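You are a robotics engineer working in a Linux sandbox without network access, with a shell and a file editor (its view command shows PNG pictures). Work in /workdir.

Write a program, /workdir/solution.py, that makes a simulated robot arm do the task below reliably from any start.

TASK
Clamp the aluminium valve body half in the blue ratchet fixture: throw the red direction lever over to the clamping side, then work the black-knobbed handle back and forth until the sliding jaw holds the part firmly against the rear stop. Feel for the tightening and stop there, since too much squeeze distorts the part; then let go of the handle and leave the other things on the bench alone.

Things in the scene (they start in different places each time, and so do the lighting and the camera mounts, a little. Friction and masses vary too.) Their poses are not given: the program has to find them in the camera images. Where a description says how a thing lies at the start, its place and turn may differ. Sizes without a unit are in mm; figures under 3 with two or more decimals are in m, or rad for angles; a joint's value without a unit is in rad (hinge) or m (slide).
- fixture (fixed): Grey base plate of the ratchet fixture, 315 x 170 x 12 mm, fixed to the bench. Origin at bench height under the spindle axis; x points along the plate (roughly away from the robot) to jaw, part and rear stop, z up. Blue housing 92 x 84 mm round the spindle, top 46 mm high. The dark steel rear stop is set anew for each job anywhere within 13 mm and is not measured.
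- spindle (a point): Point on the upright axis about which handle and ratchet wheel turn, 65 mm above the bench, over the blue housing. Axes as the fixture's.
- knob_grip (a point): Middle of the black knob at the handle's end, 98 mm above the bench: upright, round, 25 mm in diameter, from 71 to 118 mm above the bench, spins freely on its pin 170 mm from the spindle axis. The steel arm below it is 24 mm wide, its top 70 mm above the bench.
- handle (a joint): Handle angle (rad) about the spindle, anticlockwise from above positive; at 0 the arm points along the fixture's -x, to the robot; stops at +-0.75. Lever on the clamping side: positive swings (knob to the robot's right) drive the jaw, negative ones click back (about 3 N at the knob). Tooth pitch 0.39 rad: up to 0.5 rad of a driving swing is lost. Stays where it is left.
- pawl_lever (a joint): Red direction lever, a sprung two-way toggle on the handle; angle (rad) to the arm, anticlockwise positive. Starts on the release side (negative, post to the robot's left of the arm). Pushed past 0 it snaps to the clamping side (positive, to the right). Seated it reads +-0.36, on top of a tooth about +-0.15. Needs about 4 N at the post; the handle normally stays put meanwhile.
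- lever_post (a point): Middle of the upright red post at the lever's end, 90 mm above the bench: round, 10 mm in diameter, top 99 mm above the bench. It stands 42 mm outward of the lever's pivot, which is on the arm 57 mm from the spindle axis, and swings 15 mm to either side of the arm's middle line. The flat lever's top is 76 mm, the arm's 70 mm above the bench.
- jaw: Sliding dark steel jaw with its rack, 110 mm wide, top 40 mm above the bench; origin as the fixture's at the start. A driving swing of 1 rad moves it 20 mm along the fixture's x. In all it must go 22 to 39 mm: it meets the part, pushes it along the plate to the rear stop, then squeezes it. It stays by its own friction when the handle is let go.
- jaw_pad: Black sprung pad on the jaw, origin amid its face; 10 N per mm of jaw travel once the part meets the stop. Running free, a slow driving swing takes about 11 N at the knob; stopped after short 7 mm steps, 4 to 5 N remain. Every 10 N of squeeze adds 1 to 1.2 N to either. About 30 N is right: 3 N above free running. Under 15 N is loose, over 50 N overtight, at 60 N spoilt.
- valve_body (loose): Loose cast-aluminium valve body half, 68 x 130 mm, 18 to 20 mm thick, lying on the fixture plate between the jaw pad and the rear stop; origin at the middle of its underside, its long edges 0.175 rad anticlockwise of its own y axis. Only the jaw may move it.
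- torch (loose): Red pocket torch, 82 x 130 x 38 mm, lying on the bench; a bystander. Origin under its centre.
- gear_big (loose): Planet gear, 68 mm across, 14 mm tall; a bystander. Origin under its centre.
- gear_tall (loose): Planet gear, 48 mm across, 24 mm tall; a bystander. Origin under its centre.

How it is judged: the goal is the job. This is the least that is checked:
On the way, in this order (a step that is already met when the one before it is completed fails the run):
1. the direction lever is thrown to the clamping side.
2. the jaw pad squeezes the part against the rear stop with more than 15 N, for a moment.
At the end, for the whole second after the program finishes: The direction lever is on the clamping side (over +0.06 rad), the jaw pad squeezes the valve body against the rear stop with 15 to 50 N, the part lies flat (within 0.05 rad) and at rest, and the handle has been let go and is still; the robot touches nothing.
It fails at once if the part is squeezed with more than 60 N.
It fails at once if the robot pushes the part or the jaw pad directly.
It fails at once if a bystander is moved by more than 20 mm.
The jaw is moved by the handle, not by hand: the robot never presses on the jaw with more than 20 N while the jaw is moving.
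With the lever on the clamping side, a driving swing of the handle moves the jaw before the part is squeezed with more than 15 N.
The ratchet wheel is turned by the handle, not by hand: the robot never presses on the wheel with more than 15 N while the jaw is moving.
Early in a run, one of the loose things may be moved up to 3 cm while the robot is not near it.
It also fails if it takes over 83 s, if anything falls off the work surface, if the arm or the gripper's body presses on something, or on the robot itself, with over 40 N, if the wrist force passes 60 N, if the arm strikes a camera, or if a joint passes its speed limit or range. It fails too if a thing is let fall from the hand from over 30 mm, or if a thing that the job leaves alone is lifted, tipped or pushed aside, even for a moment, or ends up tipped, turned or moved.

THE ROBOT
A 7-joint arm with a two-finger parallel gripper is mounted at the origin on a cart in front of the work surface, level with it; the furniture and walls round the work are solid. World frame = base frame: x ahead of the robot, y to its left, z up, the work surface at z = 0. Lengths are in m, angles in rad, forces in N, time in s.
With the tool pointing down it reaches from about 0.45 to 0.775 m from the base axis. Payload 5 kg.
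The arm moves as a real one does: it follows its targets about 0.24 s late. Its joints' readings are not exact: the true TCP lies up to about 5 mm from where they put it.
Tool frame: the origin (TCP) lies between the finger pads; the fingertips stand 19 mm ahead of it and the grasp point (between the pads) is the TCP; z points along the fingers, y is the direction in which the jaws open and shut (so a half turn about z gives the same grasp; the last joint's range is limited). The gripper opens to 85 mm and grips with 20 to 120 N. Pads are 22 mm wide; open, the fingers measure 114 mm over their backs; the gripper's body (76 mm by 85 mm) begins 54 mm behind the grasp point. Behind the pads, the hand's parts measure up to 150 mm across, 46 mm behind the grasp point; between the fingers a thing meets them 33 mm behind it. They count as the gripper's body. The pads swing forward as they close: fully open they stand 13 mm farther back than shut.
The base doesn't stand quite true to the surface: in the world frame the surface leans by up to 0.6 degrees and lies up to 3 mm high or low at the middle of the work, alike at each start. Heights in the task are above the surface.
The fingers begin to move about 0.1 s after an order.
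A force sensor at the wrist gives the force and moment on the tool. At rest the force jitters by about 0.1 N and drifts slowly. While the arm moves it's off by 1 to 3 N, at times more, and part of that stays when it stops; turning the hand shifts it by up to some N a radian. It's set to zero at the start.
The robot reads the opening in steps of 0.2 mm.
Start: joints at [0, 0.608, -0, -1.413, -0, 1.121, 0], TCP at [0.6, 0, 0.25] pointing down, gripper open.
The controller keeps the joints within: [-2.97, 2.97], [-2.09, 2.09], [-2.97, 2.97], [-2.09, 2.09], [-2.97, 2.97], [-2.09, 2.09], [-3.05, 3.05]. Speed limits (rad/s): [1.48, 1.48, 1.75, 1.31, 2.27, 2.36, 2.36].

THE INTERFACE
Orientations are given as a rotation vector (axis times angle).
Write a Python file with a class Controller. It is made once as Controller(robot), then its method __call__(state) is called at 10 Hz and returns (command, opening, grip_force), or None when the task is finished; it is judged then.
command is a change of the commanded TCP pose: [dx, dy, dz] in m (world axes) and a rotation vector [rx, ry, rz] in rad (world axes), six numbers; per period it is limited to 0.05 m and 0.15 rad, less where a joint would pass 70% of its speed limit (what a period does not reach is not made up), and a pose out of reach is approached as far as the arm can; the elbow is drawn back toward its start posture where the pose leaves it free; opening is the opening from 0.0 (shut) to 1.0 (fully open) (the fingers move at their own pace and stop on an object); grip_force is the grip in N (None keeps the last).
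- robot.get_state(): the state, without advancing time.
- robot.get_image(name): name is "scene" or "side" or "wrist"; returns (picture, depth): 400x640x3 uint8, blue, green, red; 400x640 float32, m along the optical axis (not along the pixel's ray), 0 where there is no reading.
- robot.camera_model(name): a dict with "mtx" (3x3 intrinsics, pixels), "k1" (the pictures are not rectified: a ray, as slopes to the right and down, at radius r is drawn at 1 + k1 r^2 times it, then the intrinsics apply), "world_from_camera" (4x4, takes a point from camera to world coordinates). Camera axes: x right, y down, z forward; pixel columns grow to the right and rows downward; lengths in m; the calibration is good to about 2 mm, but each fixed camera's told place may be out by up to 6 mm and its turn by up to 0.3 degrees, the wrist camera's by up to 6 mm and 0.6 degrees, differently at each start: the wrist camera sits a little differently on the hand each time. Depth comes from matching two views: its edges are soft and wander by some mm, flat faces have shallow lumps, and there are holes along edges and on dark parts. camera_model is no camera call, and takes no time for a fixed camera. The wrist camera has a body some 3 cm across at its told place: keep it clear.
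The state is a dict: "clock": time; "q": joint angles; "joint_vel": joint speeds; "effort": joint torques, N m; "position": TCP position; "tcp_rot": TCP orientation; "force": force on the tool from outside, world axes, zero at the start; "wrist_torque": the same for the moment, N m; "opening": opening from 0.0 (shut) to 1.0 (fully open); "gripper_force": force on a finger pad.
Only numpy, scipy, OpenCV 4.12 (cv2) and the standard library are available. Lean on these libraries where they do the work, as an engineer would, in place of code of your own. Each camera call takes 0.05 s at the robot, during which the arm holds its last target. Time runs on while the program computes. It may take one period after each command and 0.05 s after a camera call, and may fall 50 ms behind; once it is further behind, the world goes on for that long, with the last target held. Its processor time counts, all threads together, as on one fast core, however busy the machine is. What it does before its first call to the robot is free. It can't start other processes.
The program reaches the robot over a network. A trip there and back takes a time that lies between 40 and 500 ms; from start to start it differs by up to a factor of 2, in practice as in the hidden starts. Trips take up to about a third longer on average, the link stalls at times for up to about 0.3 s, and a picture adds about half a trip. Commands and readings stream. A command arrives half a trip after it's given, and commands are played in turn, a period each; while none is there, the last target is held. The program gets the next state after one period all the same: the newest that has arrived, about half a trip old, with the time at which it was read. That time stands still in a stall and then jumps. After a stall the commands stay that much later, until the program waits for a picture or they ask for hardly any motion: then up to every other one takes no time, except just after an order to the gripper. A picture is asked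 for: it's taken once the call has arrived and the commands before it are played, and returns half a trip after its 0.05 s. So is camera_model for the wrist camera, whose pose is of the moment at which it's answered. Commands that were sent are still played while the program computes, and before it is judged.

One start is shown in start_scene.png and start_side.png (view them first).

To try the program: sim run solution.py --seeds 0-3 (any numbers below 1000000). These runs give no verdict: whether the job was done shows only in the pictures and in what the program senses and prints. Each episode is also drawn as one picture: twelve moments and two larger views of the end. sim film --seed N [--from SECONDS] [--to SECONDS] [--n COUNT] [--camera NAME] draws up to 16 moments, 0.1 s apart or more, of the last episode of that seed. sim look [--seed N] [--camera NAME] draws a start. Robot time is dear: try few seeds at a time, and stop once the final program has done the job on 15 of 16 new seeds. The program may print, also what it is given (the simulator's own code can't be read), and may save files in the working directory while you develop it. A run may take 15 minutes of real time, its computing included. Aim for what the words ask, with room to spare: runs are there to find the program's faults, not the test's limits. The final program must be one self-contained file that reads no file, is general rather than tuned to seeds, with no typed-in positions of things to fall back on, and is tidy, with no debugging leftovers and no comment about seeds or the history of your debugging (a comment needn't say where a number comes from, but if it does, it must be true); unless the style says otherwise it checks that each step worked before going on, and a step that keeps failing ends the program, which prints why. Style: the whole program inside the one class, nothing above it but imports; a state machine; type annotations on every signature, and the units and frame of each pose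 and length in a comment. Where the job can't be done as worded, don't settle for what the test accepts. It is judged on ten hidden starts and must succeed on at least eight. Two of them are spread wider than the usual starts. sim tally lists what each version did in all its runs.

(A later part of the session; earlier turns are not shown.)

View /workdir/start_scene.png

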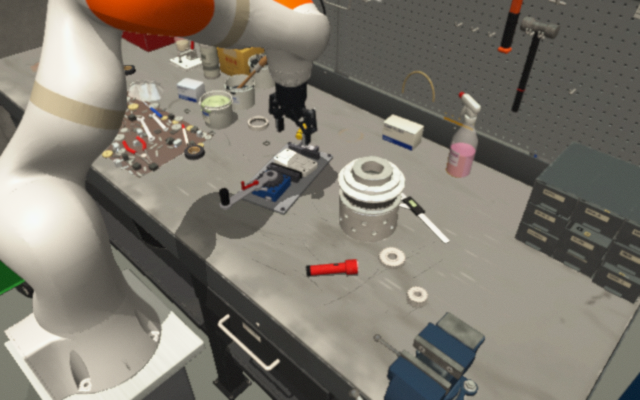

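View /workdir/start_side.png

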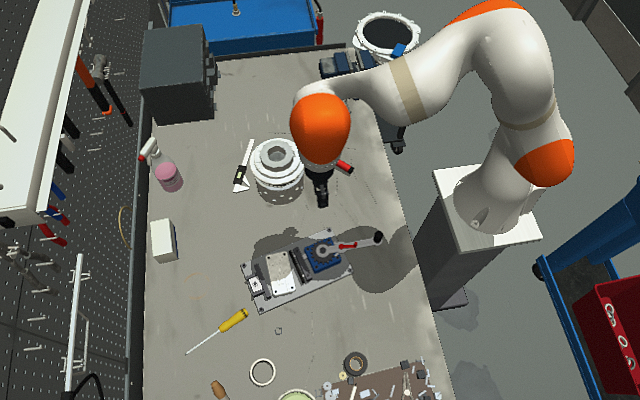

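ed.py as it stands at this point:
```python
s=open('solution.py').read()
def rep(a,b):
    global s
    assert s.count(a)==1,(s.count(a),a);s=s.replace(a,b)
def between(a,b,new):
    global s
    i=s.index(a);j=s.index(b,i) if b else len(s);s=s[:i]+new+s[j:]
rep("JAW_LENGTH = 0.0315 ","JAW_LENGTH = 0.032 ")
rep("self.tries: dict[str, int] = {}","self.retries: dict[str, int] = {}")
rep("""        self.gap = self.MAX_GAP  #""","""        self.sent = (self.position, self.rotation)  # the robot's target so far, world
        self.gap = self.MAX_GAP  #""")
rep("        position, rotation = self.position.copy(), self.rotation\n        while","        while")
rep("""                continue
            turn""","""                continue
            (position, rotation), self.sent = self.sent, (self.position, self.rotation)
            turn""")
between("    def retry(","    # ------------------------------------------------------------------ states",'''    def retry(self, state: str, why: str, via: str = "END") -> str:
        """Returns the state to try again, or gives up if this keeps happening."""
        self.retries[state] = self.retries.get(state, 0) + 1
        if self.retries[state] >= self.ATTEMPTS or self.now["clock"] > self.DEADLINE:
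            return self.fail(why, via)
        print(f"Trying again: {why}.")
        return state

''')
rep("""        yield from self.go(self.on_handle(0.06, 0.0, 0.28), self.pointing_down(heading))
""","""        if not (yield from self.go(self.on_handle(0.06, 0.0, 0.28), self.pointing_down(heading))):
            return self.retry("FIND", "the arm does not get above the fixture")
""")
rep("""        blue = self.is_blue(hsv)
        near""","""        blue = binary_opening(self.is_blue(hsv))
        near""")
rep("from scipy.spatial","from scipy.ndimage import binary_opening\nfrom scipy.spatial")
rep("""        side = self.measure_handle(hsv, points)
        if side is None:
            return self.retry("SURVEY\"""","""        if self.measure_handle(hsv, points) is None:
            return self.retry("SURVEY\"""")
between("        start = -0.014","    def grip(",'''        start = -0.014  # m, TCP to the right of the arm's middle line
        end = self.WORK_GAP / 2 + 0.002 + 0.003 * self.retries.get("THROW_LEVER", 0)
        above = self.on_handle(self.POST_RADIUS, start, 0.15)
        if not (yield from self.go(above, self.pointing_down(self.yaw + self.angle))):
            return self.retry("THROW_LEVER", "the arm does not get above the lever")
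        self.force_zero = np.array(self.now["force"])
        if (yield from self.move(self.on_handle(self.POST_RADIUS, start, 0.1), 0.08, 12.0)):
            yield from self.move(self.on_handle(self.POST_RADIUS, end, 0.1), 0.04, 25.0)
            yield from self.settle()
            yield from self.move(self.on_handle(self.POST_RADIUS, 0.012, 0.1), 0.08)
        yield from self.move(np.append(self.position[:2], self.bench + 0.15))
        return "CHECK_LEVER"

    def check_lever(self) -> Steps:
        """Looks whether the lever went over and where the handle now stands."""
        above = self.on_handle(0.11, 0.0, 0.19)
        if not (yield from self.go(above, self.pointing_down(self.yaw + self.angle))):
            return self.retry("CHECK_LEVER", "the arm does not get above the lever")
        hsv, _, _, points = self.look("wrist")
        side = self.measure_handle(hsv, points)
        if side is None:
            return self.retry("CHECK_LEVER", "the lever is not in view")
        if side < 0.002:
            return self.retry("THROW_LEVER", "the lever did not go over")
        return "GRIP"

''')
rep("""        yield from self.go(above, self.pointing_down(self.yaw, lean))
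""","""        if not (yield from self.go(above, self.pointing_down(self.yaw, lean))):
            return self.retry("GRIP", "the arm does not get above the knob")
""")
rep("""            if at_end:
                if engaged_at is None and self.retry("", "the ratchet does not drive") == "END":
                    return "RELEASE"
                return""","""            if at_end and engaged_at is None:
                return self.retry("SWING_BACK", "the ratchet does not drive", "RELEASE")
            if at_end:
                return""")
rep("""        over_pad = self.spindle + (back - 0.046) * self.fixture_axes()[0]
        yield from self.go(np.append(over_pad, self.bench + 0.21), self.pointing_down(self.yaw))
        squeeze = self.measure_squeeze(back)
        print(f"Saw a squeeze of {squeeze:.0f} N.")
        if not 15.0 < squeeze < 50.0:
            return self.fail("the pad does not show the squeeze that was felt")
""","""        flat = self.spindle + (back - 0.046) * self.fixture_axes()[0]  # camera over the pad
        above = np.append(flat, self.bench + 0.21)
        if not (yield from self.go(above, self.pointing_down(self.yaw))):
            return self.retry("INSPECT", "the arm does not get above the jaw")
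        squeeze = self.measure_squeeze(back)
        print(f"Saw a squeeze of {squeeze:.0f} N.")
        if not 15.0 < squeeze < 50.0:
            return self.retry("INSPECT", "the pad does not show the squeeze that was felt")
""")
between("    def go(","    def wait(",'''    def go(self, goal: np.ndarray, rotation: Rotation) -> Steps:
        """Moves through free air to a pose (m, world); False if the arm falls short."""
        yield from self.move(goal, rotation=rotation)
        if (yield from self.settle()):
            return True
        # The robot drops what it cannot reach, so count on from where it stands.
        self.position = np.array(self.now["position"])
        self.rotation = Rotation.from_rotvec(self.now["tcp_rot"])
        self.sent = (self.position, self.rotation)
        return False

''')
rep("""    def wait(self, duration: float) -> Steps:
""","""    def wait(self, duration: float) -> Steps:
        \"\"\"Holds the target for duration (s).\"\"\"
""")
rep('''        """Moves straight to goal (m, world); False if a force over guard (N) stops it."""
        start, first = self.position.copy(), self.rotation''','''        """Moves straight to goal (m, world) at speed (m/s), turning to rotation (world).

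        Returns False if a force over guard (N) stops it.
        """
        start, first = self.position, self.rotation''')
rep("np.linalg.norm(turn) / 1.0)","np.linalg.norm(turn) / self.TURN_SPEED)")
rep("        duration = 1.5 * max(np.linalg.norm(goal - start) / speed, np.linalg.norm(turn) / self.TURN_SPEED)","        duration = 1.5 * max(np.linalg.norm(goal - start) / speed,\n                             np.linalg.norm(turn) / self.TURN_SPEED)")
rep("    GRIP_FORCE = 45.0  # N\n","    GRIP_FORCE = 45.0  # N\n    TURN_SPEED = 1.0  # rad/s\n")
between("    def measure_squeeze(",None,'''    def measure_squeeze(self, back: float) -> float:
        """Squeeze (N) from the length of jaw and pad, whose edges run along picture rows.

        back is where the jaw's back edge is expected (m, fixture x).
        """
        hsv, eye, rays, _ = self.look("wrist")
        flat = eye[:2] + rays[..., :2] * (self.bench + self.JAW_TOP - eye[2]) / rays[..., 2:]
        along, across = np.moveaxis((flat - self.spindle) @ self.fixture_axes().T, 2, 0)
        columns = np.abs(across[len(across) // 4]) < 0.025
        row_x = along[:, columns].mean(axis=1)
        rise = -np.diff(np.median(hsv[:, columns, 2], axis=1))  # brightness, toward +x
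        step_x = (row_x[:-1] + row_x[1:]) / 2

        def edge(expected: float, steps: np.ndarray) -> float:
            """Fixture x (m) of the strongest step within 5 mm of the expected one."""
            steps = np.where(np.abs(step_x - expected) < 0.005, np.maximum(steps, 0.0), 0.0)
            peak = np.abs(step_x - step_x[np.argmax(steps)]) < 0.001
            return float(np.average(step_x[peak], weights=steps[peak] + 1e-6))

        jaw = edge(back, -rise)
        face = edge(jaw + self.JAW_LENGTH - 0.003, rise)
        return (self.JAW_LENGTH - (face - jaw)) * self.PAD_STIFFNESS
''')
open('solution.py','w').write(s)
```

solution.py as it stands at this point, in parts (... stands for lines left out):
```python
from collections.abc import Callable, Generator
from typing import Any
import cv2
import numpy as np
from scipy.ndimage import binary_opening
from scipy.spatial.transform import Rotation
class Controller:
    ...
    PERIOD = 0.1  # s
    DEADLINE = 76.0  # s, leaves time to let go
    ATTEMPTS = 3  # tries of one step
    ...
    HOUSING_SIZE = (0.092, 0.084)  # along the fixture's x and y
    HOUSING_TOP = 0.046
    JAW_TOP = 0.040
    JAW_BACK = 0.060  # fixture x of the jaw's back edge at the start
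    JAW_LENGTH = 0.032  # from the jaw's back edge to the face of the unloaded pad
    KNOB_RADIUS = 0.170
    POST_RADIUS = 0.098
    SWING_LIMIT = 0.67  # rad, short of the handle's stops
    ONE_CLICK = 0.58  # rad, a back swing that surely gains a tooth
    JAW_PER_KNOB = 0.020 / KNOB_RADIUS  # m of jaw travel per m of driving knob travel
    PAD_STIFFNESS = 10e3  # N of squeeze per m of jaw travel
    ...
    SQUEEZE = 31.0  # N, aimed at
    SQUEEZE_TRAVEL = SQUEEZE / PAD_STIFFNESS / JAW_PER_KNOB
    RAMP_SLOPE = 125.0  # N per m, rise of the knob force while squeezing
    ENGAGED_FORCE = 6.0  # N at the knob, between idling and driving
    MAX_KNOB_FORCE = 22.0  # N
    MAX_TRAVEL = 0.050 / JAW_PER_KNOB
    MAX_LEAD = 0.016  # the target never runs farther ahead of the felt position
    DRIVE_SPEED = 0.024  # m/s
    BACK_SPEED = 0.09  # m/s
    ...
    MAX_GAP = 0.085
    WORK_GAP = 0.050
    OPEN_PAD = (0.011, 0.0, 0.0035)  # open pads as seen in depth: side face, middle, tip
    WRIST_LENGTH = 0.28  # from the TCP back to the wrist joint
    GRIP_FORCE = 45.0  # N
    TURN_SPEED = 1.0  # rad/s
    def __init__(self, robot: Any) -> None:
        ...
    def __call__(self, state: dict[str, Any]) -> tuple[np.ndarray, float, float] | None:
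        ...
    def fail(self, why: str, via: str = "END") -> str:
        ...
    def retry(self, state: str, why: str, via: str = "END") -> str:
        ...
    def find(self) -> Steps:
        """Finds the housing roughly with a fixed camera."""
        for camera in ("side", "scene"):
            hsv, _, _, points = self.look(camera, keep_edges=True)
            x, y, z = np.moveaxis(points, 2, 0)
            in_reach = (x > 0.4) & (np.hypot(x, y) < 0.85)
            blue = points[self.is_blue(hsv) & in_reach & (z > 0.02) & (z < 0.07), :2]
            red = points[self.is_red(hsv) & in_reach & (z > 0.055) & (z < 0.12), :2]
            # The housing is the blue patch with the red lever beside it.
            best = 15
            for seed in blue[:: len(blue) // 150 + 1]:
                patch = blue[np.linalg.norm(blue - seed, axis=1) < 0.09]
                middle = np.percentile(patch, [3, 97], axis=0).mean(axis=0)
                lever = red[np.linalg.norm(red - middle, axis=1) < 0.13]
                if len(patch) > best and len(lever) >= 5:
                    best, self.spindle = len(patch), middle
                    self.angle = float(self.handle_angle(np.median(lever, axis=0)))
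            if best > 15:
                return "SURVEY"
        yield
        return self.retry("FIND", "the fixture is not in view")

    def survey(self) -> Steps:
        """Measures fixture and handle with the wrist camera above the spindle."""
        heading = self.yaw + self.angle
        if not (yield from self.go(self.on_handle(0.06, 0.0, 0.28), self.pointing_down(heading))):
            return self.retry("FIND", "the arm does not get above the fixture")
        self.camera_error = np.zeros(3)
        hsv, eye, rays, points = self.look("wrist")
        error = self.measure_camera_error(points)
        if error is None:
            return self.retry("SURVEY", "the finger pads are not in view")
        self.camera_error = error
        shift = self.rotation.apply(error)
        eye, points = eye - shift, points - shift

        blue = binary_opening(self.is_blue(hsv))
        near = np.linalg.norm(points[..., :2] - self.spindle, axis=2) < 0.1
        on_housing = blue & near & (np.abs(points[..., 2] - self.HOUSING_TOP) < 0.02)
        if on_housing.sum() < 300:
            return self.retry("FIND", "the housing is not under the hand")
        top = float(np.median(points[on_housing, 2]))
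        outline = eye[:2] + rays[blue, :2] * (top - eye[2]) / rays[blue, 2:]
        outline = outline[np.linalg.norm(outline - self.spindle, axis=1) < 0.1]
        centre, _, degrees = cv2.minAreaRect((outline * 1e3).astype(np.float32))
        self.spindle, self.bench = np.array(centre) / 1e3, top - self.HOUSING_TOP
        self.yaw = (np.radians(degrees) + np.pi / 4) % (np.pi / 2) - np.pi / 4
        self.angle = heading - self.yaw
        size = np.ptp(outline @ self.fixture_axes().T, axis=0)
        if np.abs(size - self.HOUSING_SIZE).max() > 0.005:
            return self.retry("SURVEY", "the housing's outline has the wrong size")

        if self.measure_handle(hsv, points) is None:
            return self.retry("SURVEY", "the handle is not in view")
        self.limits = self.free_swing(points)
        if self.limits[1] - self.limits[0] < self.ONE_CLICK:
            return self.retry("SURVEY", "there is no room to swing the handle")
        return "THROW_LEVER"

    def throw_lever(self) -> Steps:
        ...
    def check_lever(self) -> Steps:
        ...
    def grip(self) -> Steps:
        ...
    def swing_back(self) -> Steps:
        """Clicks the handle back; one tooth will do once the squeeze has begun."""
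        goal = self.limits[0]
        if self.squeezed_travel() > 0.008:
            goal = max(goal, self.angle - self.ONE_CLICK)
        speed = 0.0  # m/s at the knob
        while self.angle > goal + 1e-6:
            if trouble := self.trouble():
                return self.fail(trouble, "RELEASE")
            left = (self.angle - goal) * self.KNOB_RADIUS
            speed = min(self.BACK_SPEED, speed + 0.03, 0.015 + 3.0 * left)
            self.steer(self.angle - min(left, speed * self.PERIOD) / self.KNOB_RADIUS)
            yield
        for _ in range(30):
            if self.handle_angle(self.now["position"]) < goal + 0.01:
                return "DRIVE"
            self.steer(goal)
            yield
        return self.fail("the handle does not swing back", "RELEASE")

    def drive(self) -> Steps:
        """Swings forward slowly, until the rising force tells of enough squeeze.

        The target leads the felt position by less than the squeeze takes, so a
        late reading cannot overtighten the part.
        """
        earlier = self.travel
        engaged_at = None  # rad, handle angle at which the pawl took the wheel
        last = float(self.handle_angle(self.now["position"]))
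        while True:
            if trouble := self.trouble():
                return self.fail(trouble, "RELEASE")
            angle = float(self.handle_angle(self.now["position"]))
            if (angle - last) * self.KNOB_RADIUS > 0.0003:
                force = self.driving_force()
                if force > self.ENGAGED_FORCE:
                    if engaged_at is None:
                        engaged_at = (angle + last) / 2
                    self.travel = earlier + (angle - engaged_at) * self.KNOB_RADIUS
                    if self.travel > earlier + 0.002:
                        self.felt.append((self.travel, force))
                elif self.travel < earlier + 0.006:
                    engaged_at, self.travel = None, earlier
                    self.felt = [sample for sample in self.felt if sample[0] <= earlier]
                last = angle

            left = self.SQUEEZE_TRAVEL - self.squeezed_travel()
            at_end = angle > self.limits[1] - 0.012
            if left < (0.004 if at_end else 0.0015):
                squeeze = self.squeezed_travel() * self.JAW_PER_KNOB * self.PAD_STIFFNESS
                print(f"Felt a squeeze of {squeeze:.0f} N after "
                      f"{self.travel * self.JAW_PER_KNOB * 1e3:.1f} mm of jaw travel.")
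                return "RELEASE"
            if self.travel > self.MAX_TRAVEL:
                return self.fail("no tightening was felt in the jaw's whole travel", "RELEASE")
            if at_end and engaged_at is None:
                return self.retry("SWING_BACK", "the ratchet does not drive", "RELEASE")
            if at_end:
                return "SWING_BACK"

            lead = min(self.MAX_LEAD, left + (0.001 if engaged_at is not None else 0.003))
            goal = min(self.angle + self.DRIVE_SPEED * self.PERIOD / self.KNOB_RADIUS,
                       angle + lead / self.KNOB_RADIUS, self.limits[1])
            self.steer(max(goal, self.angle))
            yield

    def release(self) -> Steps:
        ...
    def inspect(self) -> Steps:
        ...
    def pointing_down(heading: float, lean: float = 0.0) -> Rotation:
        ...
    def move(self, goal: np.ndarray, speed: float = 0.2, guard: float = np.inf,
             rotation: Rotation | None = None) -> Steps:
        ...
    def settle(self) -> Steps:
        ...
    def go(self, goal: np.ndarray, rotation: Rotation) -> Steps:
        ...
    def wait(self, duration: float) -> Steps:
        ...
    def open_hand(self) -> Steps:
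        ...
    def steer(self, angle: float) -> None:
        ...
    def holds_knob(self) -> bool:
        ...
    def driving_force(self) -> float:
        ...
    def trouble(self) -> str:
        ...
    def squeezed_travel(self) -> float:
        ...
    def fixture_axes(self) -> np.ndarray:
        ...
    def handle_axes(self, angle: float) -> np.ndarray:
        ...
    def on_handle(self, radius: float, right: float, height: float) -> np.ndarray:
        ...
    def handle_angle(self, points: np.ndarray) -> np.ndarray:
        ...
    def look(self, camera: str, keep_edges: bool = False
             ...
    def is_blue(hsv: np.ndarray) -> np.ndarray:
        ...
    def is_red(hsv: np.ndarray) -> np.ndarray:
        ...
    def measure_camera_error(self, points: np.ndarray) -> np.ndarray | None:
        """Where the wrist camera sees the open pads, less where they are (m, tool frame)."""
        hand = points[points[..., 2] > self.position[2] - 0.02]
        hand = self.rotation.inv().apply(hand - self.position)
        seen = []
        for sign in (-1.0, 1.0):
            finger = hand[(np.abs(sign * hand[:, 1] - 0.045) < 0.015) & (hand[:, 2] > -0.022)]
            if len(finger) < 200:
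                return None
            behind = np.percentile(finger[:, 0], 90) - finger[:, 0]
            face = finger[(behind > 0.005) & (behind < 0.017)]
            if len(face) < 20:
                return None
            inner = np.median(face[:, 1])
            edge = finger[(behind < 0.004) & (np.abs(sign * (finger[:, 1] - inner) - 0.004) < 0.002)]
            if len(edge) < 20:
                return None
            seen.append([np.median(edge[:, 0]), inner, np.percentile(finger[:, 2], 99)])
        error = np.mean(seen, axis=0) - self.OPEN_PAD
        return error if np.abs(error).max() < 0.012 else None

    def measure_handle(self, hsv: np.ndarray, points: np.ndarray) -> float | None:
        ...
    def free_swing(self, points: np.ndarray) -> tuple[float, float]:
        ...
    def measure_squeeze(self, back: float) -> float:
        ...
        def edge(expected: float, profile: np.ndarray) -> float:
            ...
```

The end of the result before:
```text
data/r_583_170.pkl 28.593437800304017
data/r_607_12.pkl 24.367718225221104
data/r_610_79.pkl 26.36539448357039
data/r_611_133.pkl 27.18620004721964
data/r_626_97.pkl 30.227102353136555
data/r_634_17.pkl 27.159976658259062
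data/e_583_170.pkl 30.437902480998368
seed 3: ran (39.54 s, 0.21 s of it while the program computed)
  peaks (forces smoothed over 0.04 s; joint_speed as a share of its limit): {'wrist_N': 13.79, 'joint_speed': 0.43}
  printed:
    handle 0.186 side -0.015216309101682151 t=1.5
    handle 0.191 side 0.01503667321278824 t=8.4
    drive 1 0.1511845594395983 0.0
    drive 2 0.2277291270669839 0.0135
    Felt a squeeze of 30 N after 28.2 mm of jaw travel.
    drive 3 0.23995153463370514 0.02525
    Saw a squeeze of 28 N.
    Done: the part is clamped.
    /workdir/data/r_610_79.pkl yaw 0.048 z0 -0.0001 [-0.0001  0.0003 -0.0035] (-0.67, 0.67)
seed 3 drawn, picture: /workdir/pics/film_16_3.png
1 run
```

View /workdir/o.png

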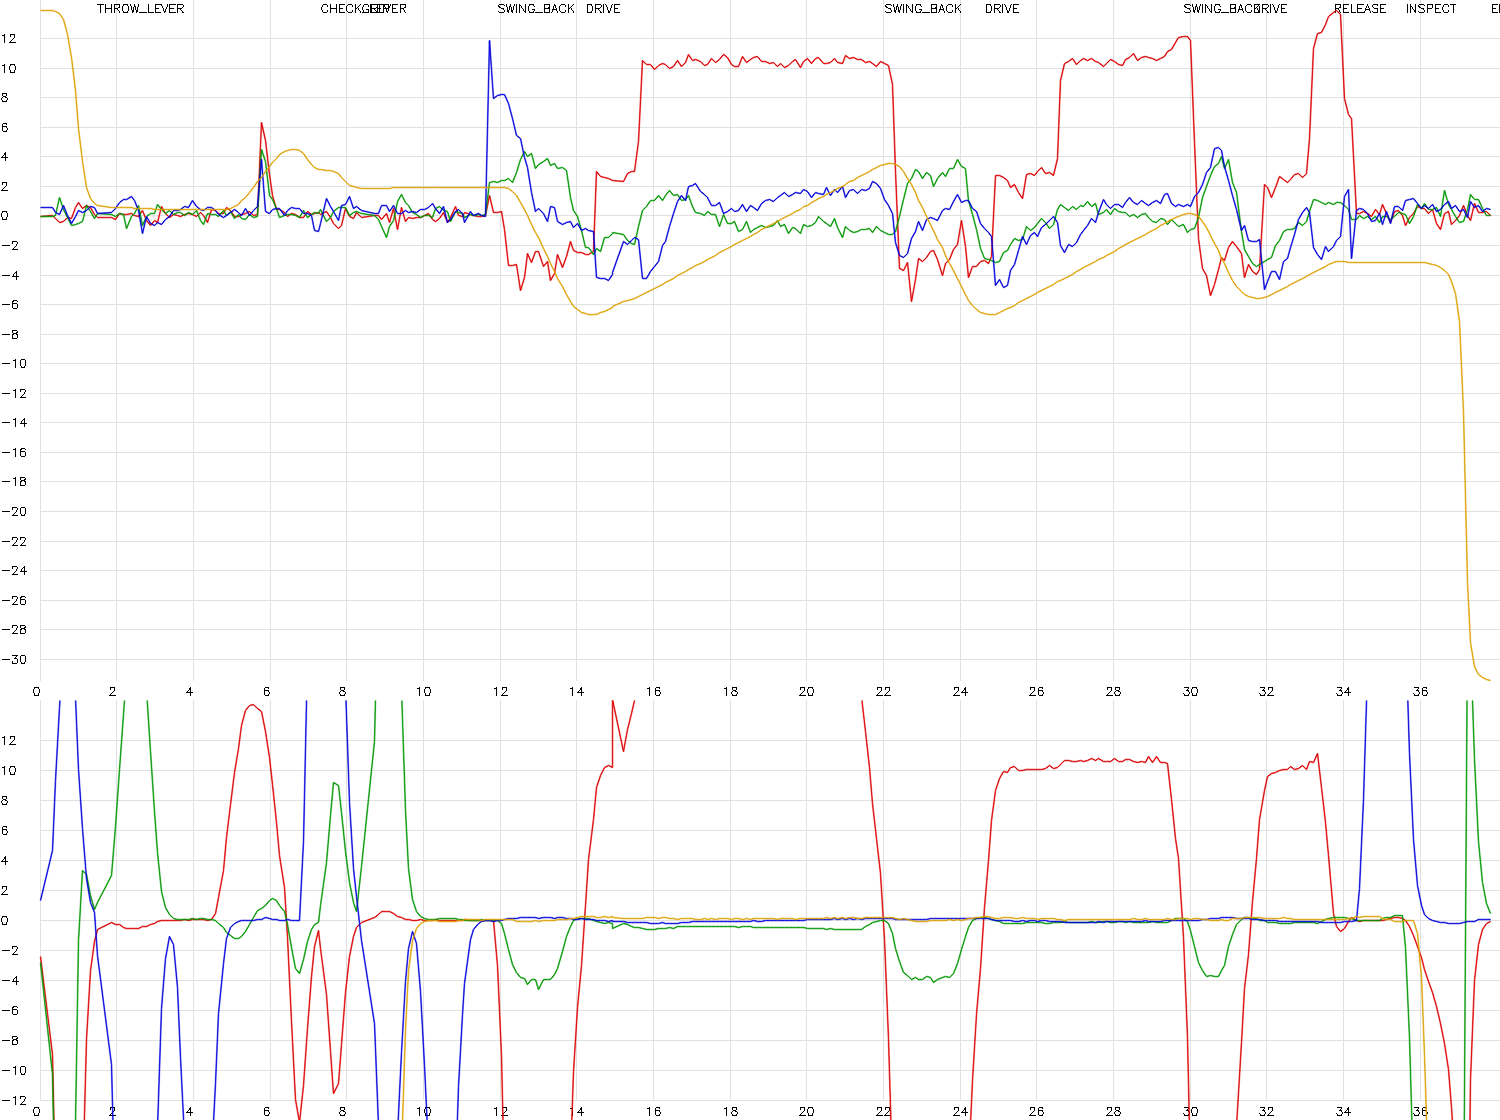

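```bash
cd /workdir; python3 - <<'E'
exec(open('ed.py').read().split('rep("JAW_LENGTH')[0])
rep("""            edge = finger[(behind < 0.004) & (np.abs(sign * (finger[:, 1] - inner) - 0.004) < 0.002)]
""","""            outside = sign * (finger[:, 1] - inner)
            edge = finger[(behind < 0.004) & (outside > 0.002) & (outside < 0.006)]
""")
rep("""        if self.squeezed_travel() > 0.008:""","""        if self.squeezed_travel() > 0.008:""")
rep("""        earlier = self.travel
""","""        earlier = self.travel  # m, driven by the swings before this one
""")
rep("""            left = self.SQUEEZE_TRAVEL - self.squeezed_travel()
""","""            squeezed = self.squeezed_travel()
            left = self.SQUEEZE_TRAVEL - squeezed
""")
rep("squeeze = self.squeezed_travel() * self.JAW","squeeze = squeezed * self.JAW")
rep("            best = 15\n","            best = 0\n")
rep("if len(patch) > best and len(lever) >= 5:","if len(patch) > max(best, 15) and len(lever) >= 5:")
rep("            if best > 15:","            if best:")
rep("for seed in blue","for spot in blue");rep("blue - seed","blue - spot")
rep("""        error = self.measure_camera_error(points)
""","""        error = self.measure_camera_error(points)
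""")
open('solution.py','w').write(s)
E
cat solution.py; awk 'length>100' solution.py; sim run solution.py --seeds 100-103
```

```text
from collections.abc import Callable, Generator
from typing import Any

import cv2
import numpy as np
from scipy.ndimage import binary_opening
from scipy.spatial.transform import Rotation


class Controller:
    """Clamps the valve body in the ratchet fixture, tightening by feel.

    FIND -> SURVEY -> THROW_LEVER -> CHECK_LEVER -> GRIP -> SWING_BACK <-> DRIVE
    -> RELEASE -> INSPECT -> END

    Each state is a generator: it yields once per control period and returns the
    name of the next state. Lengths are in m, angles in rad, forces in N, times
    in s. Poses are in the world frame unless a comment says otherwise; "heights"
    are above the bench. Handle angles are those of the fixture's handle joint.
    """

    Steps = Generator[None, None, Any]

    PERIOD = 0.1  # s
    DEADLINE = 76.0  # s, leaves time to let go
    ATTEMPTS = 3  # tries of one step

    # Fixture: m, radii from the spindle axis, heights above the bench.
    HOUSING_SIZE = (0.092, 0.084)  # along the fixture's x and y
    HOUSING_TOP = 0.046
    JAW_TOP = 0.040
    JAW_BACK = 0.060  # fixture x of the jaw's back edge at the start
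    JAW_LENGTH = 0.032  # from the jaw's back edge to the face of the unloaded pad
    KNOB_RADIUS = 0.170
    POST_RADIUS = 0.098
    SWING_LIMIT = 0.67  # rad, short of the handle's stops
    ONE_CLICK = 0.58  # rad, a back swing that surely gains a tooth
    JAW_PER_KNOB = 0.020 / KNOB_RADIUS  # m of jaw travel per m of driving knob travel
    PAD_STIFFNESS = 10e3  # N of squeeze per m of jaw travel

    # Tightening: lengths are m of knob travel along its arc.
    SQUEEZE = 31.0  # N, aimed at
    SQUEEZE_TRAVEL = SQUEEZE / PAD_STIFFNESS / JAW_PER_KNOB
    RAMP_SLOPE = 125.0  # N per m, rise of the knob force while squeezing
    ENGAGED_FORCE = 6.0  # N at the knob, between idling and driving
    MAX_KNOB_FORCE = 22.0  # N
    MAX_TRAVEL = 0.050 / JAW_PER_KNOB
    MAX_LEAD = 0.016  # the target never runs farther ahead of the felt position
    DRIVE_SPEED = 0.024  # m/s
    BACK_SPEED = 0.09  # m/s

    # Hand: m, tool frame.
    MAX_GAP = 0.085
    WORK_GAP = 0.050
    OPEN_PAD = (0.011, 0.0, 0.0035)  # open pads as seen in depth: side face, middle, tip
    WRIST_LENGTH = 0.28  # from the TCP back to the wrist joint
    GRIP_FORCE = 45.0  # N
    TURN_SPEED = 1.0  # rad/s

    def __init__(self, robot: Any) -> None:
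        self.robot = robot
        self.states: dict[str, Callable[[], Controller.Steps]] = {
            "FIND": self.find,
            "SURVEY": self.survey,
            "THROW_LEVER": self.throw_lever,
            "CHECK_LEVER": self.check_lever,
            "GRIP": self.grip,
            "SWING_BACK": self.swing_back,
            "DRIVE": self.drive,
            "RELEASE": self.release,
            "INSPECT": self.inspect,
        }
        self.state = "FIND"
        self.steps = self.find()
        self.retries: dict[str, int] = {}
        self.failure = ""
        self.now: dict[str, Any] = robot.get_state()

        self.position = np.array(self.now["position"])  # commanded TCP, m, world
        self.rotation = Rotation.from_rotvec(self.now["tcp_rot"])  # commanded, world
        self.sent = (self.position, self.rotation)  # the robot's target so far, world
        self.gap = self.MAX_GAP  # commanded opening, m
        self.slopes: dict[str, np.ndarray] = {}  # pixel rays, camera frame, z = 1
        self.camera_error = np.zeros(3)  # wrist camera, told minus true, m, tool frame

        self.spindle = np.zeros(2)  # m, world xy
        self.bench = 0.0  # m, world z of the bench at the fixture
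        self.yaw = 0.0  # rad, the fixture's x axis from the world's
        self.angle = 0.0  # rad, handle angle, seen or commanded
        self.limits = (-self.SWING_LIMIT, self.SWING_LIMIT)  # rad, handle angles

        self.force_zero = np.zeros(3)  # N, world, reading with the hand free
        self.radius = self.KNOB_RADIUS  # m, of the TCP's arc about the spindle
        self.travel = 0.0  # m of knob travel that has driven the jaw
        self.felt: list[tuple[float, float]] = []  # (travel in m, driving force in N)

    def __call__(self, state: dict[str, Any]) -> tuple[np.ndarray, float, float] | None:
        self.now = state
        while self.state != "END":
            try:
                next(self.steps)
            except StopIteration as finished:
                self.state = finished.value
                if self.state != "END":
                    self.steps = self.states[self.state]()
                continue
            (position, rotation), self.sent = self.sent, (self.position, self.rotation)
            turn = (self.rotation * rotation.inv()).as_rotvec()
            command = np.concatenate([self.position - position, turn])
            return command, self.gap / self.MAX_GAP, self.GRIP_FORCE
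        print(f"Failed: {self.failure}." if self.failure else "Done: the part is clamped.")
        return None

    def fail(self, why: str, via: str = "END") -> str:
        """Notes why the job is given up; returns the state that ends it."""
        self.failure = why
        return via

    def retry(self, state: str, why: str, via: str = "END") -> str:
        """Returns the state to try again, or gives up if this keeps happening."""
        self.retries[state] = self.retries.get(state, 0) + 1
        if self.retries[state] >= self.ATTEMPTS or self.now["clock"] > self.DEADLINE:
            return self.fail(why, via)
        print(f"Trying again: {why}.")
        return state

    # ------------------------------------------------------------------ states

    def find(self) -> Steps:
        """Finds the housing roughly with a fixed camera."""
        for camera in ("side", "scene"):
            hsv, _, _, points = self.look(camera, keep_edges=True)
            x, y, z = np.moveaxis(points, 2, 0)
            in_reach = (x > 0.4) & (np.hypot(x, y) < 0.85)
            blue = points[self.is_blue(hsv) & in_reach & (z > 0.02) & (z < 0.07), :2]
            red = points[self.is_red(hsv) & in_reach & (z > 0.055) & (z < 0.12), :2]
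            # The housing is the blue patch with the red lever beside it.
            best = 0
            for spot in blue[:: len(blue) // 150 + 1]:
                patch = blue[np.linalg.norm(blue - spot, axis=1) < 0.09]
                middle = np.percentile(patch, [3, 97], axis=0).mean(axis=0)
                lever = red[np.linalg.norm(red - middle, axis=1) < 0.13]
                if len(patch) > max(best, 15) and len(lever) >= 5:
                    best, self.spindle = len(patch), middle
                    self.angle = float(self.handle_angle(np.median(lever, axis=0)))
            if best:
                return "SURVEY"
        yield
        return self.retry("FIND", "the fixture is not in view")

    def survey(self) -> Steps:
        """Measures fixture and handle with the wrist camera above the spindle."""
        heading = self.yaw + self.angle
        if not (yield from self.go(self.on_handle(0.06, 0.0, 0.28), self.pointing_down(heading))):
            return self.retry("FIND", "the arm does not get above the fixture")
        self.camera_error = np.zeros(3)
        hsv, eye, rays, points = self.look("wrist")
        error = self.measure_camera_error(points)
        if error is None:
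            return self.retry("SURVEY", "the finger pads are not in view")
        self.camera_error = error
        shift = self.rotation.apply(error)
        eye, points = eye - shift, points - shift

        blue = binary_opening(self.is_blue(hsv))
        near = np.linalg.norm(points[..., :2] - self.spindle, axis=2) < 0.1
        on_housing = blue & near & (np.abs(points[..., 2] - self.HOUSING_TOP) < 0.02)
        if on_housing.sum() < 300:
            return self.retry("FIND", "the housing is not under the hand")
        top = float(np.median(points[on_housing, 2]))
        outline = eye[:2] + rays[blue, :2] * (top - eye[2]) / rays[blue, 2:]
        outline = outline[np.linalg.norm(outline - self.spindle, axis=1) < 0.1]
        centre, _, degrees = cv2.minAreaRect((outline * 1e3).astype(np.float32))
        self.spindle, self.bench = np.array(centre) / 1e3, top - self.HOUSING_TOP
        self.yaw = (np.radians(degrees) + np.pi / 4) % (np.pi / 2) - np.pi / 4
        self.angle = heading - self.yaw
        size = np.ptp(outline @ self.fixture_axes().T, axis=0)
        if np.abs(size - self.HOUSING_SIZE).max() > 0.005:
            return self.retry("SURVEY", "the housing's outline has the wrong size")

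        if self.measure_handle(hsv, points) is None:
            return self.retry("SURVEY", "the handle is not in view")
        self.limits = self.free_swing(points)
        if self.limits[1] - self.limits[0] < self.ONE_CLICK:
            return self.retry("SURVEY", "there is no room to swing the handle")
        return "THROW_LEVER"

    def throw_lever(self) -> Steps:
        """Straddles the post and pushes it across with the left pad's inner face."""
        self.gap = self.WORK_GAP
        start = -0.014  # m, TCP to the right of the arm's middle line
        end = self.WORK_GAP / 2 + 0.002 + 0.003 * self.retries.get("THROW_LEVER", 0)
        above = self.on_handle(self.POST_RADIUS, start, 0.15)
        if not (yield from self.go(above, self.pointing_down(self.yaw + self.angle))):
            return self.retry("THROW_LEVER", "the arm does not get above the lever")
        self.force_zero = np.array(self.now["force"])
        if (yield from self.move(self.on_handle(self.POST_RADIUS, start, 0.1), 0.08, 12.0)):
            yield from self.move(self.on_handle(self.POST_RADIUS, end, 0.1), 0.04, 25.0)
            yield from self.settle()
            yield from self.move(self.on_handle(self.POST_RADIUS, 0.012, 0.1), 0.08)
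        yield from self.move(np.append(self.position[:2], self.bench + 0.15))
        return "CHECK_LEVER"

    def check_lever(self) -> Steps:
        """Looks whether the lever went over and where the handle now stands."""
        above = self.on_handle(0.11, 0.0, 0.19)
        if not (yield from self.go(above, self.pointing_down(self.yaw + self.angle))):
            return self.retry("CHECK_LEVER", "the arm does not get above the lever")
        hsv, _, _, points = self.look("wrist")
        side = self.measure_handle(hsv, points)
        if side is None:
            return self.retry("CHECK_LEVER", "the lever is not in view")
        if side < 0.002:
            return self.retry("THROW_LEVER", "the lever did not go over")
        return "GRIP"

    def grip(self) -> Steps:
        """Takes the knob. It spins freely, so the hand keeps one orientation."""
        self.gap = self.WORK_GAP
        # Close to the base, the hand leans so that the wrist stays in reach.
        nearest = np.linalg.norm(self.spindle) - self.KNOB_RADIUS
        lean = float(np.arcsin(np.clip((0.45 - nearest) / self.WRIST_LENGTH, 0.0, 0.3)))
        self.radius = self.KNOB_RADIUS
        above = self.on_handle(self.radius, 0.0, 0.155)
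        if not (yield from self.go(above, self.pointing_down(self.yaw, lean))):
            return self.retry("GRIP", "the arm does not get above the knob")
        self.force_zero = np.array(self.now["force"])
        if (yield from self.move(self.on_handle(self.radius, 0.0, 0.102), 0.08, 12.0)):
            yield from self.settle()
            self.force_zero = np.array(self.now["force"])
            self.gap = 0.0
            for _ in range(25):
                yield
                if self.now["gripper_force"] > self.GRIP_FORCE / 3:
                    break
            yield from self.wait(0.2)
            if self.holds_knob():
                return "SWING_BACK"
            yield from self.open_hand()
        yield from self.move(above)
        return self.retry("CHECK_LEVER", "the knob was not caught")

    def swing_back(self) -> Steps:
        """Clicks the handle back; one tooth will do once the squeeze has begun."""
        goal = self.limits[0]
        if self.squeezed_travel() > 0.008:
            goal = max(goal, self.angle - self.ONE_CLICK)
        speed = 0.0  # m/s at the knob
        while self.angle > goal + 1e-6:
            if trouble := self.trouble():
                return self.fail(trouble, "RELEASE")
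            left = (self.angle - goal) * self.KNOB_RADIUS
            speed = min(self.BACK_SPEED, speed + 0.03, 0.015 + 3.0 * left)
            self.steer(self.angle - min(left, speed * self.PERIOD) / self.KNOB_RADIUS)
            yield
        for _ in range(30):
            if self.handle_angle(self.now["position"]) < goal + 0.01:
                return "DRIVE"
            self.steer(goal)
            yield
        return self.fail("the handle does not swing back", "RELEASE")

    def drive(self) -> Steps:
        """Swings forward slowly, until the rising force tells of enough squeeze.

        The target leads the felt position by less than the squeeze takes, so a
        late reading cannot overtighten the part.
        """
        earlier = self.travel  # m, driven by the swings before this one
        engaged_at = None  # rad, handle angle at which the pawl took the wheel
        last = float(self.handle_angle(self.now["position"]))
        while True:
            if trouble := self.trouble():
                return self.fail(trouble, "RELEASE")
            angle = float(self.handle_angle(self.now["position"]))
            if (angle - last) * self.KNOB_RADIUS > 0.0003:
                force = self.driving_force()
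                if force > self.ENGAGED_FORCE:
                    if engaged_at is None:
                        engaged_at = (angle + last) / 2
                    self.travel = earlier + (angle - engaged_at) * self.KNOB_RADIUS
                    if self.travel > earlier + 0.002:
                        self.felt.append((self.travel, force))
                elif self.travel < earlier + 0.006:
                    engaged_at, self.travel = None, earlier
                    self.felt = [sample for sample in self.felt if sample[0] <= earlier]
                last = angle

            squeezed = self.squeezed_travel()
            left = self.SQUEEZE_TRAVEL - squeezed
            at_end = angle > self.limits[1] - 0.012
            if left < (0.004 if at_end else 0.0015):
                squeeze = squeezed * self.JAW_PER_KNOB * self.PAD_STIFFNESS
                print(f"Felt a squeeze of {squeeze:.0f} N after "
                      f"{self.travel * self.JAW_PER_KNOB * 1e3:.1f} mm of jaw travel.")
                return "RELEASE"
            if self.travel > self.MAX_TRAVEL:
                return self.fail("no tightening was felt in the jaw's whole travel", "RELEASE")
            if at_end and engaged_at is None:
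                return self.retry("SWING_BACK", "the ratchet does not drive", "RELEASE")
            if at_end:
                return "SWING_BACK"

            lead = min(self.MAX_LEAD, left + (0.001 if engaged_at is not None else 0.003))
            goal = min(self.angle + self.DRIVE_SPEED * self.PERIOD / self.KNOB_RADIUS,
                       angle + lead / self.KNOB_RADIUS, self.limits[1])
            self.steer(max(goal, self.angle))
            yield

    def release(self) -> Steps:
        """Takes the load off the knob, lets go and lifts clear."""
        self.steer(self.angle - 0.002 / self.KNOB_RADIUS)
        yield from self.wait(0.3)
        if not (yield from self.open_hand()):
            return self.fail("the hand does not open")
        yield from self.move(np.append(self.position[:2], self.bench + 0.21), 0.15)
        if self.failure or self.now["clock"] > self.DEADLINE:
            yield from self.settle()
            return "END"
        return "INSPECT"

    def inspect(self) -> Steps:
        """Checks the squeeze from above, by how far the sprung pad has yielded."""
        back = self.JAW_BACK + self.travel * self.JAW_PER_KNOB  # m, fixture x
        flat = self.spindle + (back - 0.046) * self.fixture_axes()[0]  # camera over the pad
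        above = np.append(flat, self.bench + 0.21)
        if not (yield from self.go(above, self.pointing_down(self.yaw))):
            return self.retry("INSPECT", "the arm does not get above the jaw")
        squeeze = self.measure_squeeze(back)
        print(f"Saw a squeeze of {squeeze:.0f} N.")
        if not 15.0 < squeeze < 50.0:
            return self.retry("INSPECT", "the pad does not show the squeeze that was felt")
        return "END"

    # ------------------------------------------------------------------ motion

    @staticmethod
    def pointing_down(heading: float, lean: float = 0.0) -> Rotation:
        """Tool orientation in the world: x along heading, fingers leant back (rad)."""
        return Rotation.from_euler("ZYX", [heading, lean, np.pi])

    def move(self, goal: np.ndarray, speed: float = 0.2, guard: float = np.inf,
             rotation: Rotation | None = None) -> Steps:
        """Moves straight to goal (m, world) at speed (m/s), turning to rotation (world).

        Returns False if a force over guard (N) stops it.
        """
        start, first = self.position, self.rotation
        turn = np.zeros(3) if rotation is None else (rotation * first.inv()).as_rotvec()
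        duration = 1.5 * max(np.linalg.norm(goal - start) / speed,
                             np.linalg.norm(turn) / self.TURN_SPEED)
        for part in np.linspace(0.0, 1.0, int(duration / self.PERIOD) + 3)[1:]:
            if np.linalg.norm(self.now["force"] - self.force_zero) > guard:
                return False
            eased = part * part * (3.0 - 2.0 * part)
            self.position = start + eased * (goal - start)
            self.rotation = Rotation.from_rotvec(eased * turn) * first
            yield
        return True

    def settle(self) -> Steps:
        """Waits until the arm stands at its target; False if it never gets there."""
        for _ in range(25):
            yield
            if (np.linalg.norm(self.now["position"] - self.position) < 0.0015
                    and np.abs(self.now["joint_vel"]).max() < 0.02):
                return True
        return False

    def go(self, goal: np.ndarray, rotation: Rotation) -> Steps:
        """Moves through free air to a pose (m, world); False if the arm falls short."""
        yield from self.move(goal, rotation=rotation)
        if (yield from self.settle()):
            return True
        # The robot drops what it cannot reach, so count on from where it stands.
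        self.position = np.array(self.now["position"])
        self.rotation = Rotation.from_rotvec(self.now["tcp_rot"])
        self.sent = (self.position, self.rotation)
        return False

    def wait(self, duration: float) -> Steps:
        """Holds the target for duration (s)."""
        for _ in range(round(duration / self.PERIOD)):
            yield

    def open_hand(self) -> Steps:
        """Opens the fingers clear of the knob; False if they do not open."""
        self.gap = self.WORK_GAP + 0.01
        for _ in range(30):
            yield
            if self.now["opening"] * self.MAX_GAP > self.WORK_GAP:
                return True
        return False

    def steer(self, angle: float) -> None:
        """Sets the target on the knob's arc, yielding to radial and vertical force."""
        force = self.now["force"] - self.force_zero
        outward, _ = self.handle_axes(float(self.handle_angle(self.now["position"])))
        give = np.clip(6e-6 * np.array([force[:2] @ outward, force[2]]), -2e-4, 2e-4)  # m
        self.angle = angle
        self.radius += give[0]
        self.position = self.on_handle(self.radius, 0.0, self.position[2] + give[1] - self.bench)

    # -------------------------------------------------------------------- feel

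    def holds_knob(self) -> bool:
        return 0.018 < self.now["opening"] * self.MAX_GAP < 0.032

    def driving_force(self) -> float:
        """Force (N) with which the hand pushes the knob in the driving direction."""
        _, forward = self.handle_axes(float(self.handle_angle(self.now["position"])))
        return float((self.force_zero - self.now["force"])[:2] @ forward)

    def trouble(self) -> str:
        """Why the swing must not go on, or an empty string."""
        if not self.holds_knob():
            return "the knob slipped from the hand"
        if (abs(self.driving_force()) > self.MAX_KNOB_FORCE
                or np.linalg.norm(self.now["force"] - self.force_zero) > 40.0):
            return "the handle is blocked"
        return "time ran out" if self.now["clock"] > self.DEADLINE else ""

    def squeezed_travel(self) -> float:
        """Knob travel (m) since the part met the stop.

        Fits the recent driving force with a level stretch followed by a ramp of
        the pad spring's slope; the ramp's length is the answer.
        """
        if self.travel < 0.06:
            return 0.0
        travel, force = np.array(self.felt).T
        recent = travel > self.travel - 0.1
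        ago, force = self.travel - travel[recent], force[recent]
        lengths = np.arange(0.0, 0.045, 0.00025)
        level = force - self.RAMP_SLOPE * np.maximum(lengths[:, None] - ago, 0.0)
        return float(lengths[np.argmin(level.var(axis=1))])

    # ---------------------------------------------------------------- geometry

    def fixture_axes(self) -> np.ndarray:
        """The fixture's x and y axes as rows, world xy."""
        cos, sin = np.cos(self.yaw), np.sin(self.yaw)
        return np.array([[cos, sin], [-sin, cos]])

    def handle_axes(self, angle: float) -> np.ndarray:
        """Outward and driving direction of the handle as rows, world xy."""
        cos, sin = np.cos(self.yaw + angle), np.sin(self.yaw + angle)
        return np.array([[-cos, -sin], [sin, -cos]])

    def on_handle(self, radius: float, right: float, height: float) -> np.ndarray:
        """World point (m) along the handle, to the right of it and above the bench."""
        flat = self.spindle + np.array([radius, right]) @ self.handle_axes(self.angle)
        return np.append(flat, self.bench + height)

    def handle_angle(self, points: np.ndarray) -> np.ndarray:
        """Handle angle (rad) at which the arm points to world points (m)."""
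        inward = (self.spindle - points[..., :2]) @ self.fixture_axes().T
        return np.arctan2(inward[..., 1], inward[..., 0])

    # ------------------------------------------------------------------ vision

    def look(self, camera: str, keep_edges: bool = False
             ) -> tuple[np.ndarray, np.ndarray, np.ndarray, np.ndarray]:
        """Takes a picture: HSV, camera centre, pixel rays and points (m, world).

        Points without a depth reading are NaN, as are those smeared along depth
        edges unless keep_edges is set.
        """
        picture, depth = self.robot.get_image(camera)
        model = self.robot.camera_model(camera)
        if camera not in self.slopes:
            size = depth.shape[::-1]
            pixels = np.indices(size, dtype=np.float32).T.reshape(-1, 1, 2)
            flat = cv2.undistortPoints(pixels, model["mtx"], np.array([model["k1"], 0, 0, 0]))
            self.slopes[camera] = np.dstack([flat.reshape(*depth.shape, 2), np.ones_like(depth)])
        pose = np.asarray(model["world_from_camera"])
        eye, rays = pose[:3, 3], self.slopes[camera] @ pose[:3, :3].T
        valid = depth > 0
        if camera == "wrist":
            eye = eye - self.rotation.apply(self.camera_error)
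        if not keep_edges:
            valid &= cv2.morphologyEx(depth, cv2.MORPH_GRADIENT, np.ones((3, 3))) < 0.004
        points = eye + rays * np.where(valid, depth, np.nan)[..., None]
        return cv2.cvtColor(picture, cv2.COLOR_BGR2HSV), eye, rays, points

    @staticmethod
    def is_blue(hsv: np.ndarray) -> np.ndarray:
        return cv2.inRange(hsv, (97, 115, 35), (118, 255, 255)) > 0

    @staticmethod
    def is_red(hsv: np.ndarray) -> np.ndarray:
        return ((hsv[..., 0] < 9) | (hsv[..., 0] > 171)) & (hsv[..., 1] > 130) & (hsv[..., 2] > 40)

    def measure_camera_error(self, points: np.ndarray) -> np.ndarray | None:
        """Where the wrist camera sees the open pads, less where they are (m, tool frame)."""
        hand = points[points[..., 2] > self.position[2] - 0.02]
        hand = self.rotation.inv().apply(hand - self.position)
        seen = []
        for sign in (-1.0, 1.0):
            finger = hand[(np.abs(sign * hand[:, 1] - 0.045) < 0.015) & (hand[:, 2] > -0.022)]
            if len(finger) < 200:
                return None
            behind = np.percentile(finger[:, 0], 90) - finger[:, 0]
            face = finger[(behind > 0.005) & (behind < 0.017)]
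            if len(face) < 20:
                return None
            inner = np.median(face[:, 1])
            outside = sign * (finger[:, 1] - inner)
            edge = finger[(behind < 0.004) & (outside > 0.002) & (outside < 0.006)]
            if len(edge) < 20:
                return None
            seen.append([np.median(edge[:, 0]), inner, np.percentile(finger[:, 2], 99)])
        error = np.mean(seen, axis=0) - self.OPEN_PAD
        return error if np.abs(error).max() < 0.012 else None

    def measure_handle(self, hsv: np.ndarray, points: np.ndarray) -> float | None:
        """Updates the handle angle; returns how far (m) the post is right of the arm."""
        height = points[..., 2] - self.bench
        raised = (height > 0.064) & (height < 0.106)
        red, points, height = self.is_red(hsv)[raised], points[raised], height[raised]
        radius = np.linalg.norm(points[:, :2] - self.spindle, axis=1)
        angles = self.handle_angle(points)
        arm = (height < 0.076) & (np.abs(radius - 0.13) < 0.018) & (np.abs(angles) < 0.9)
        post = red & (height > 0.093) & (np.abs(radius - self.POST_RADIUS) < 0.012)
        if arm.sum() < 100 or post.sum() < 5:
            return None
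        arm &= np.abs(angles - np.median(angles[arm])) < 0.15
        self.angle = float(np.percentile(angles[arm], [5, 95]).mean())
        return float(self.POST_RADIUS * np.sin(np.median(angles[post]) - self.angle))

    def free_swing(self, points: np.ndarray) -> tuple[float, float]:
        """Handle angles (rad) between which the hand stays clear of tall things."""
        height = points[..., 2] - self.bench
        tall = points[(height > 0.13) & (height < 0.25), :2]
        limits = []
        for end in (-self.SWING_LIMIT, self.SWING_LIMIT):
            free = self.angle
            for angle in np.linspace(self.angle, end, 20):
                knob = self.spindle + self.KNOB_RADIUS * self.handle_axes(angle)[0]
                offset = np.abs((tall - knob) @ self.fixture_axes().T - [0.02, 0.0])
                if np.all(offset < [0.08, 0.085], axis=1).sum() > 30:
                    break
                free = float(angle)
            limits.append(free)
        return limits[0], limits[1]

    def measure_squeeze(self, back: float) -> float:
        """Squeeze (N) from the length of jaw and pad, whose edges run along picture rows.

        back is where the jaw's back edge is expected (m, fixture x).
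        """
        hsv, eye, rays, points = self.look("wrist", keep_edges=True)
        flat = eye[:2] + rays[..., :2] * (self.bench + self.JAW_TOP - eye[2]) / rays[..., 2:]
        along, across = np.moveaxis((flat - self.spindle) @ self.fixture_axes().T, 2, 0)
        columns = np.abs(across[len(across) // 4] - 0.02) < 0.025  # beside the rack
        row_x = along[:, columns].mean(axis=1)
        step_x = (row_x[:-1] + row_x[1:]) / 2
        brightness = np.median(hsv[:, columns, 2], axis=1)
        height = np.ma.median(np.ma.masked_invalid(points[:, columns, 2]), axis=1)
        rows = np.arange(len(height))
        height = np.interp(rows, rows[~np.ma.getmaskarray(height)], height.compressed())

        def edge(expected: float, profile: np.ndarray) -> float:
            """Fixture x (m) of the steepest rise toward +x within 6 mm of expected."""
            rise = np.maximum(-np.diff(profile), 0.0) * (np.abs(step_x - expected) < 0.006)
            peak = np.abs(step_x - step_x[np.argmax(rise)]) < 0.0015
            return float(np.average(step_x[peak], weights=rise[peak] + 1e-9))

        jaw = edge(back, height)
        face = edge(jaw + self.JAW_LENGTH - 0.002, brightness)  # black pad, bright part
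        return (self.JAW_LENGTH - (face - jaw)) * self.PAD_STIFFNESS
seed 100: ran (39.12 s, 0.07 s of it while the program computed)
  peaks (forces smoothed over 0.04 s; joint_speed as a share of its limit): {'wrist_N': 14.28, 'joint_speed': 0.41}
  printed:
    Felt a squeeze of 30 N after 34.3 mm of jaw travel.
    Saw a squeeze of 28 N.
    Done: the part is clamped.
seed 101: ran (36.91 s, 0.31 s of it while the program computed)
  peaks (forces smoothed over 0.04 s; joint_speed as a share of its limit): {'wrist_N': 13.72, 'joint_speed': 0.37}
  printed:
    Felt a squeeze of 30 N after 30.6 mm of jaw travel.
    Saw a squeeze of 30 N.
    Done: the part is clamped.
seed 102: ran (40.68 s, 0.19 s of it while the program computed)
  peaks (forces smoothed over 0.04 s; joint_speed as a share of its limit): {'wrist_N': 16.08, 'joint_speed': 0.39}
  printed:
    Felt a squeeze of 30 N after 38.2 mm of jaw travel.
    Saw a squeeze of 32 N.
    Done: the part is clamped.
seed 103: ran (38.75 s, 0.22 s of it while the program computed)
  peaks (forces smoothed over 0.04 s; joint_speed as a share of its limit): {'wrist_N': 14.17, 'joint_speed': 0.41}
  printed:
    Felt a squeeze of 30 N after 34.7 mm of jaw travel.
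    Saw a squeeze of 27 N.
    Done: the part is clamped.
seed 100 drawn, picture: /workdir/pics/film_20_100.png
seed 101 drawn, picture: /workdir/pics/film_20_101.png
seed 102 drawn, picture: /workdir/pics/film_20_102.png
seed 103 drawn, picture: /workdir/pics/film_20_103.png
4 run
```

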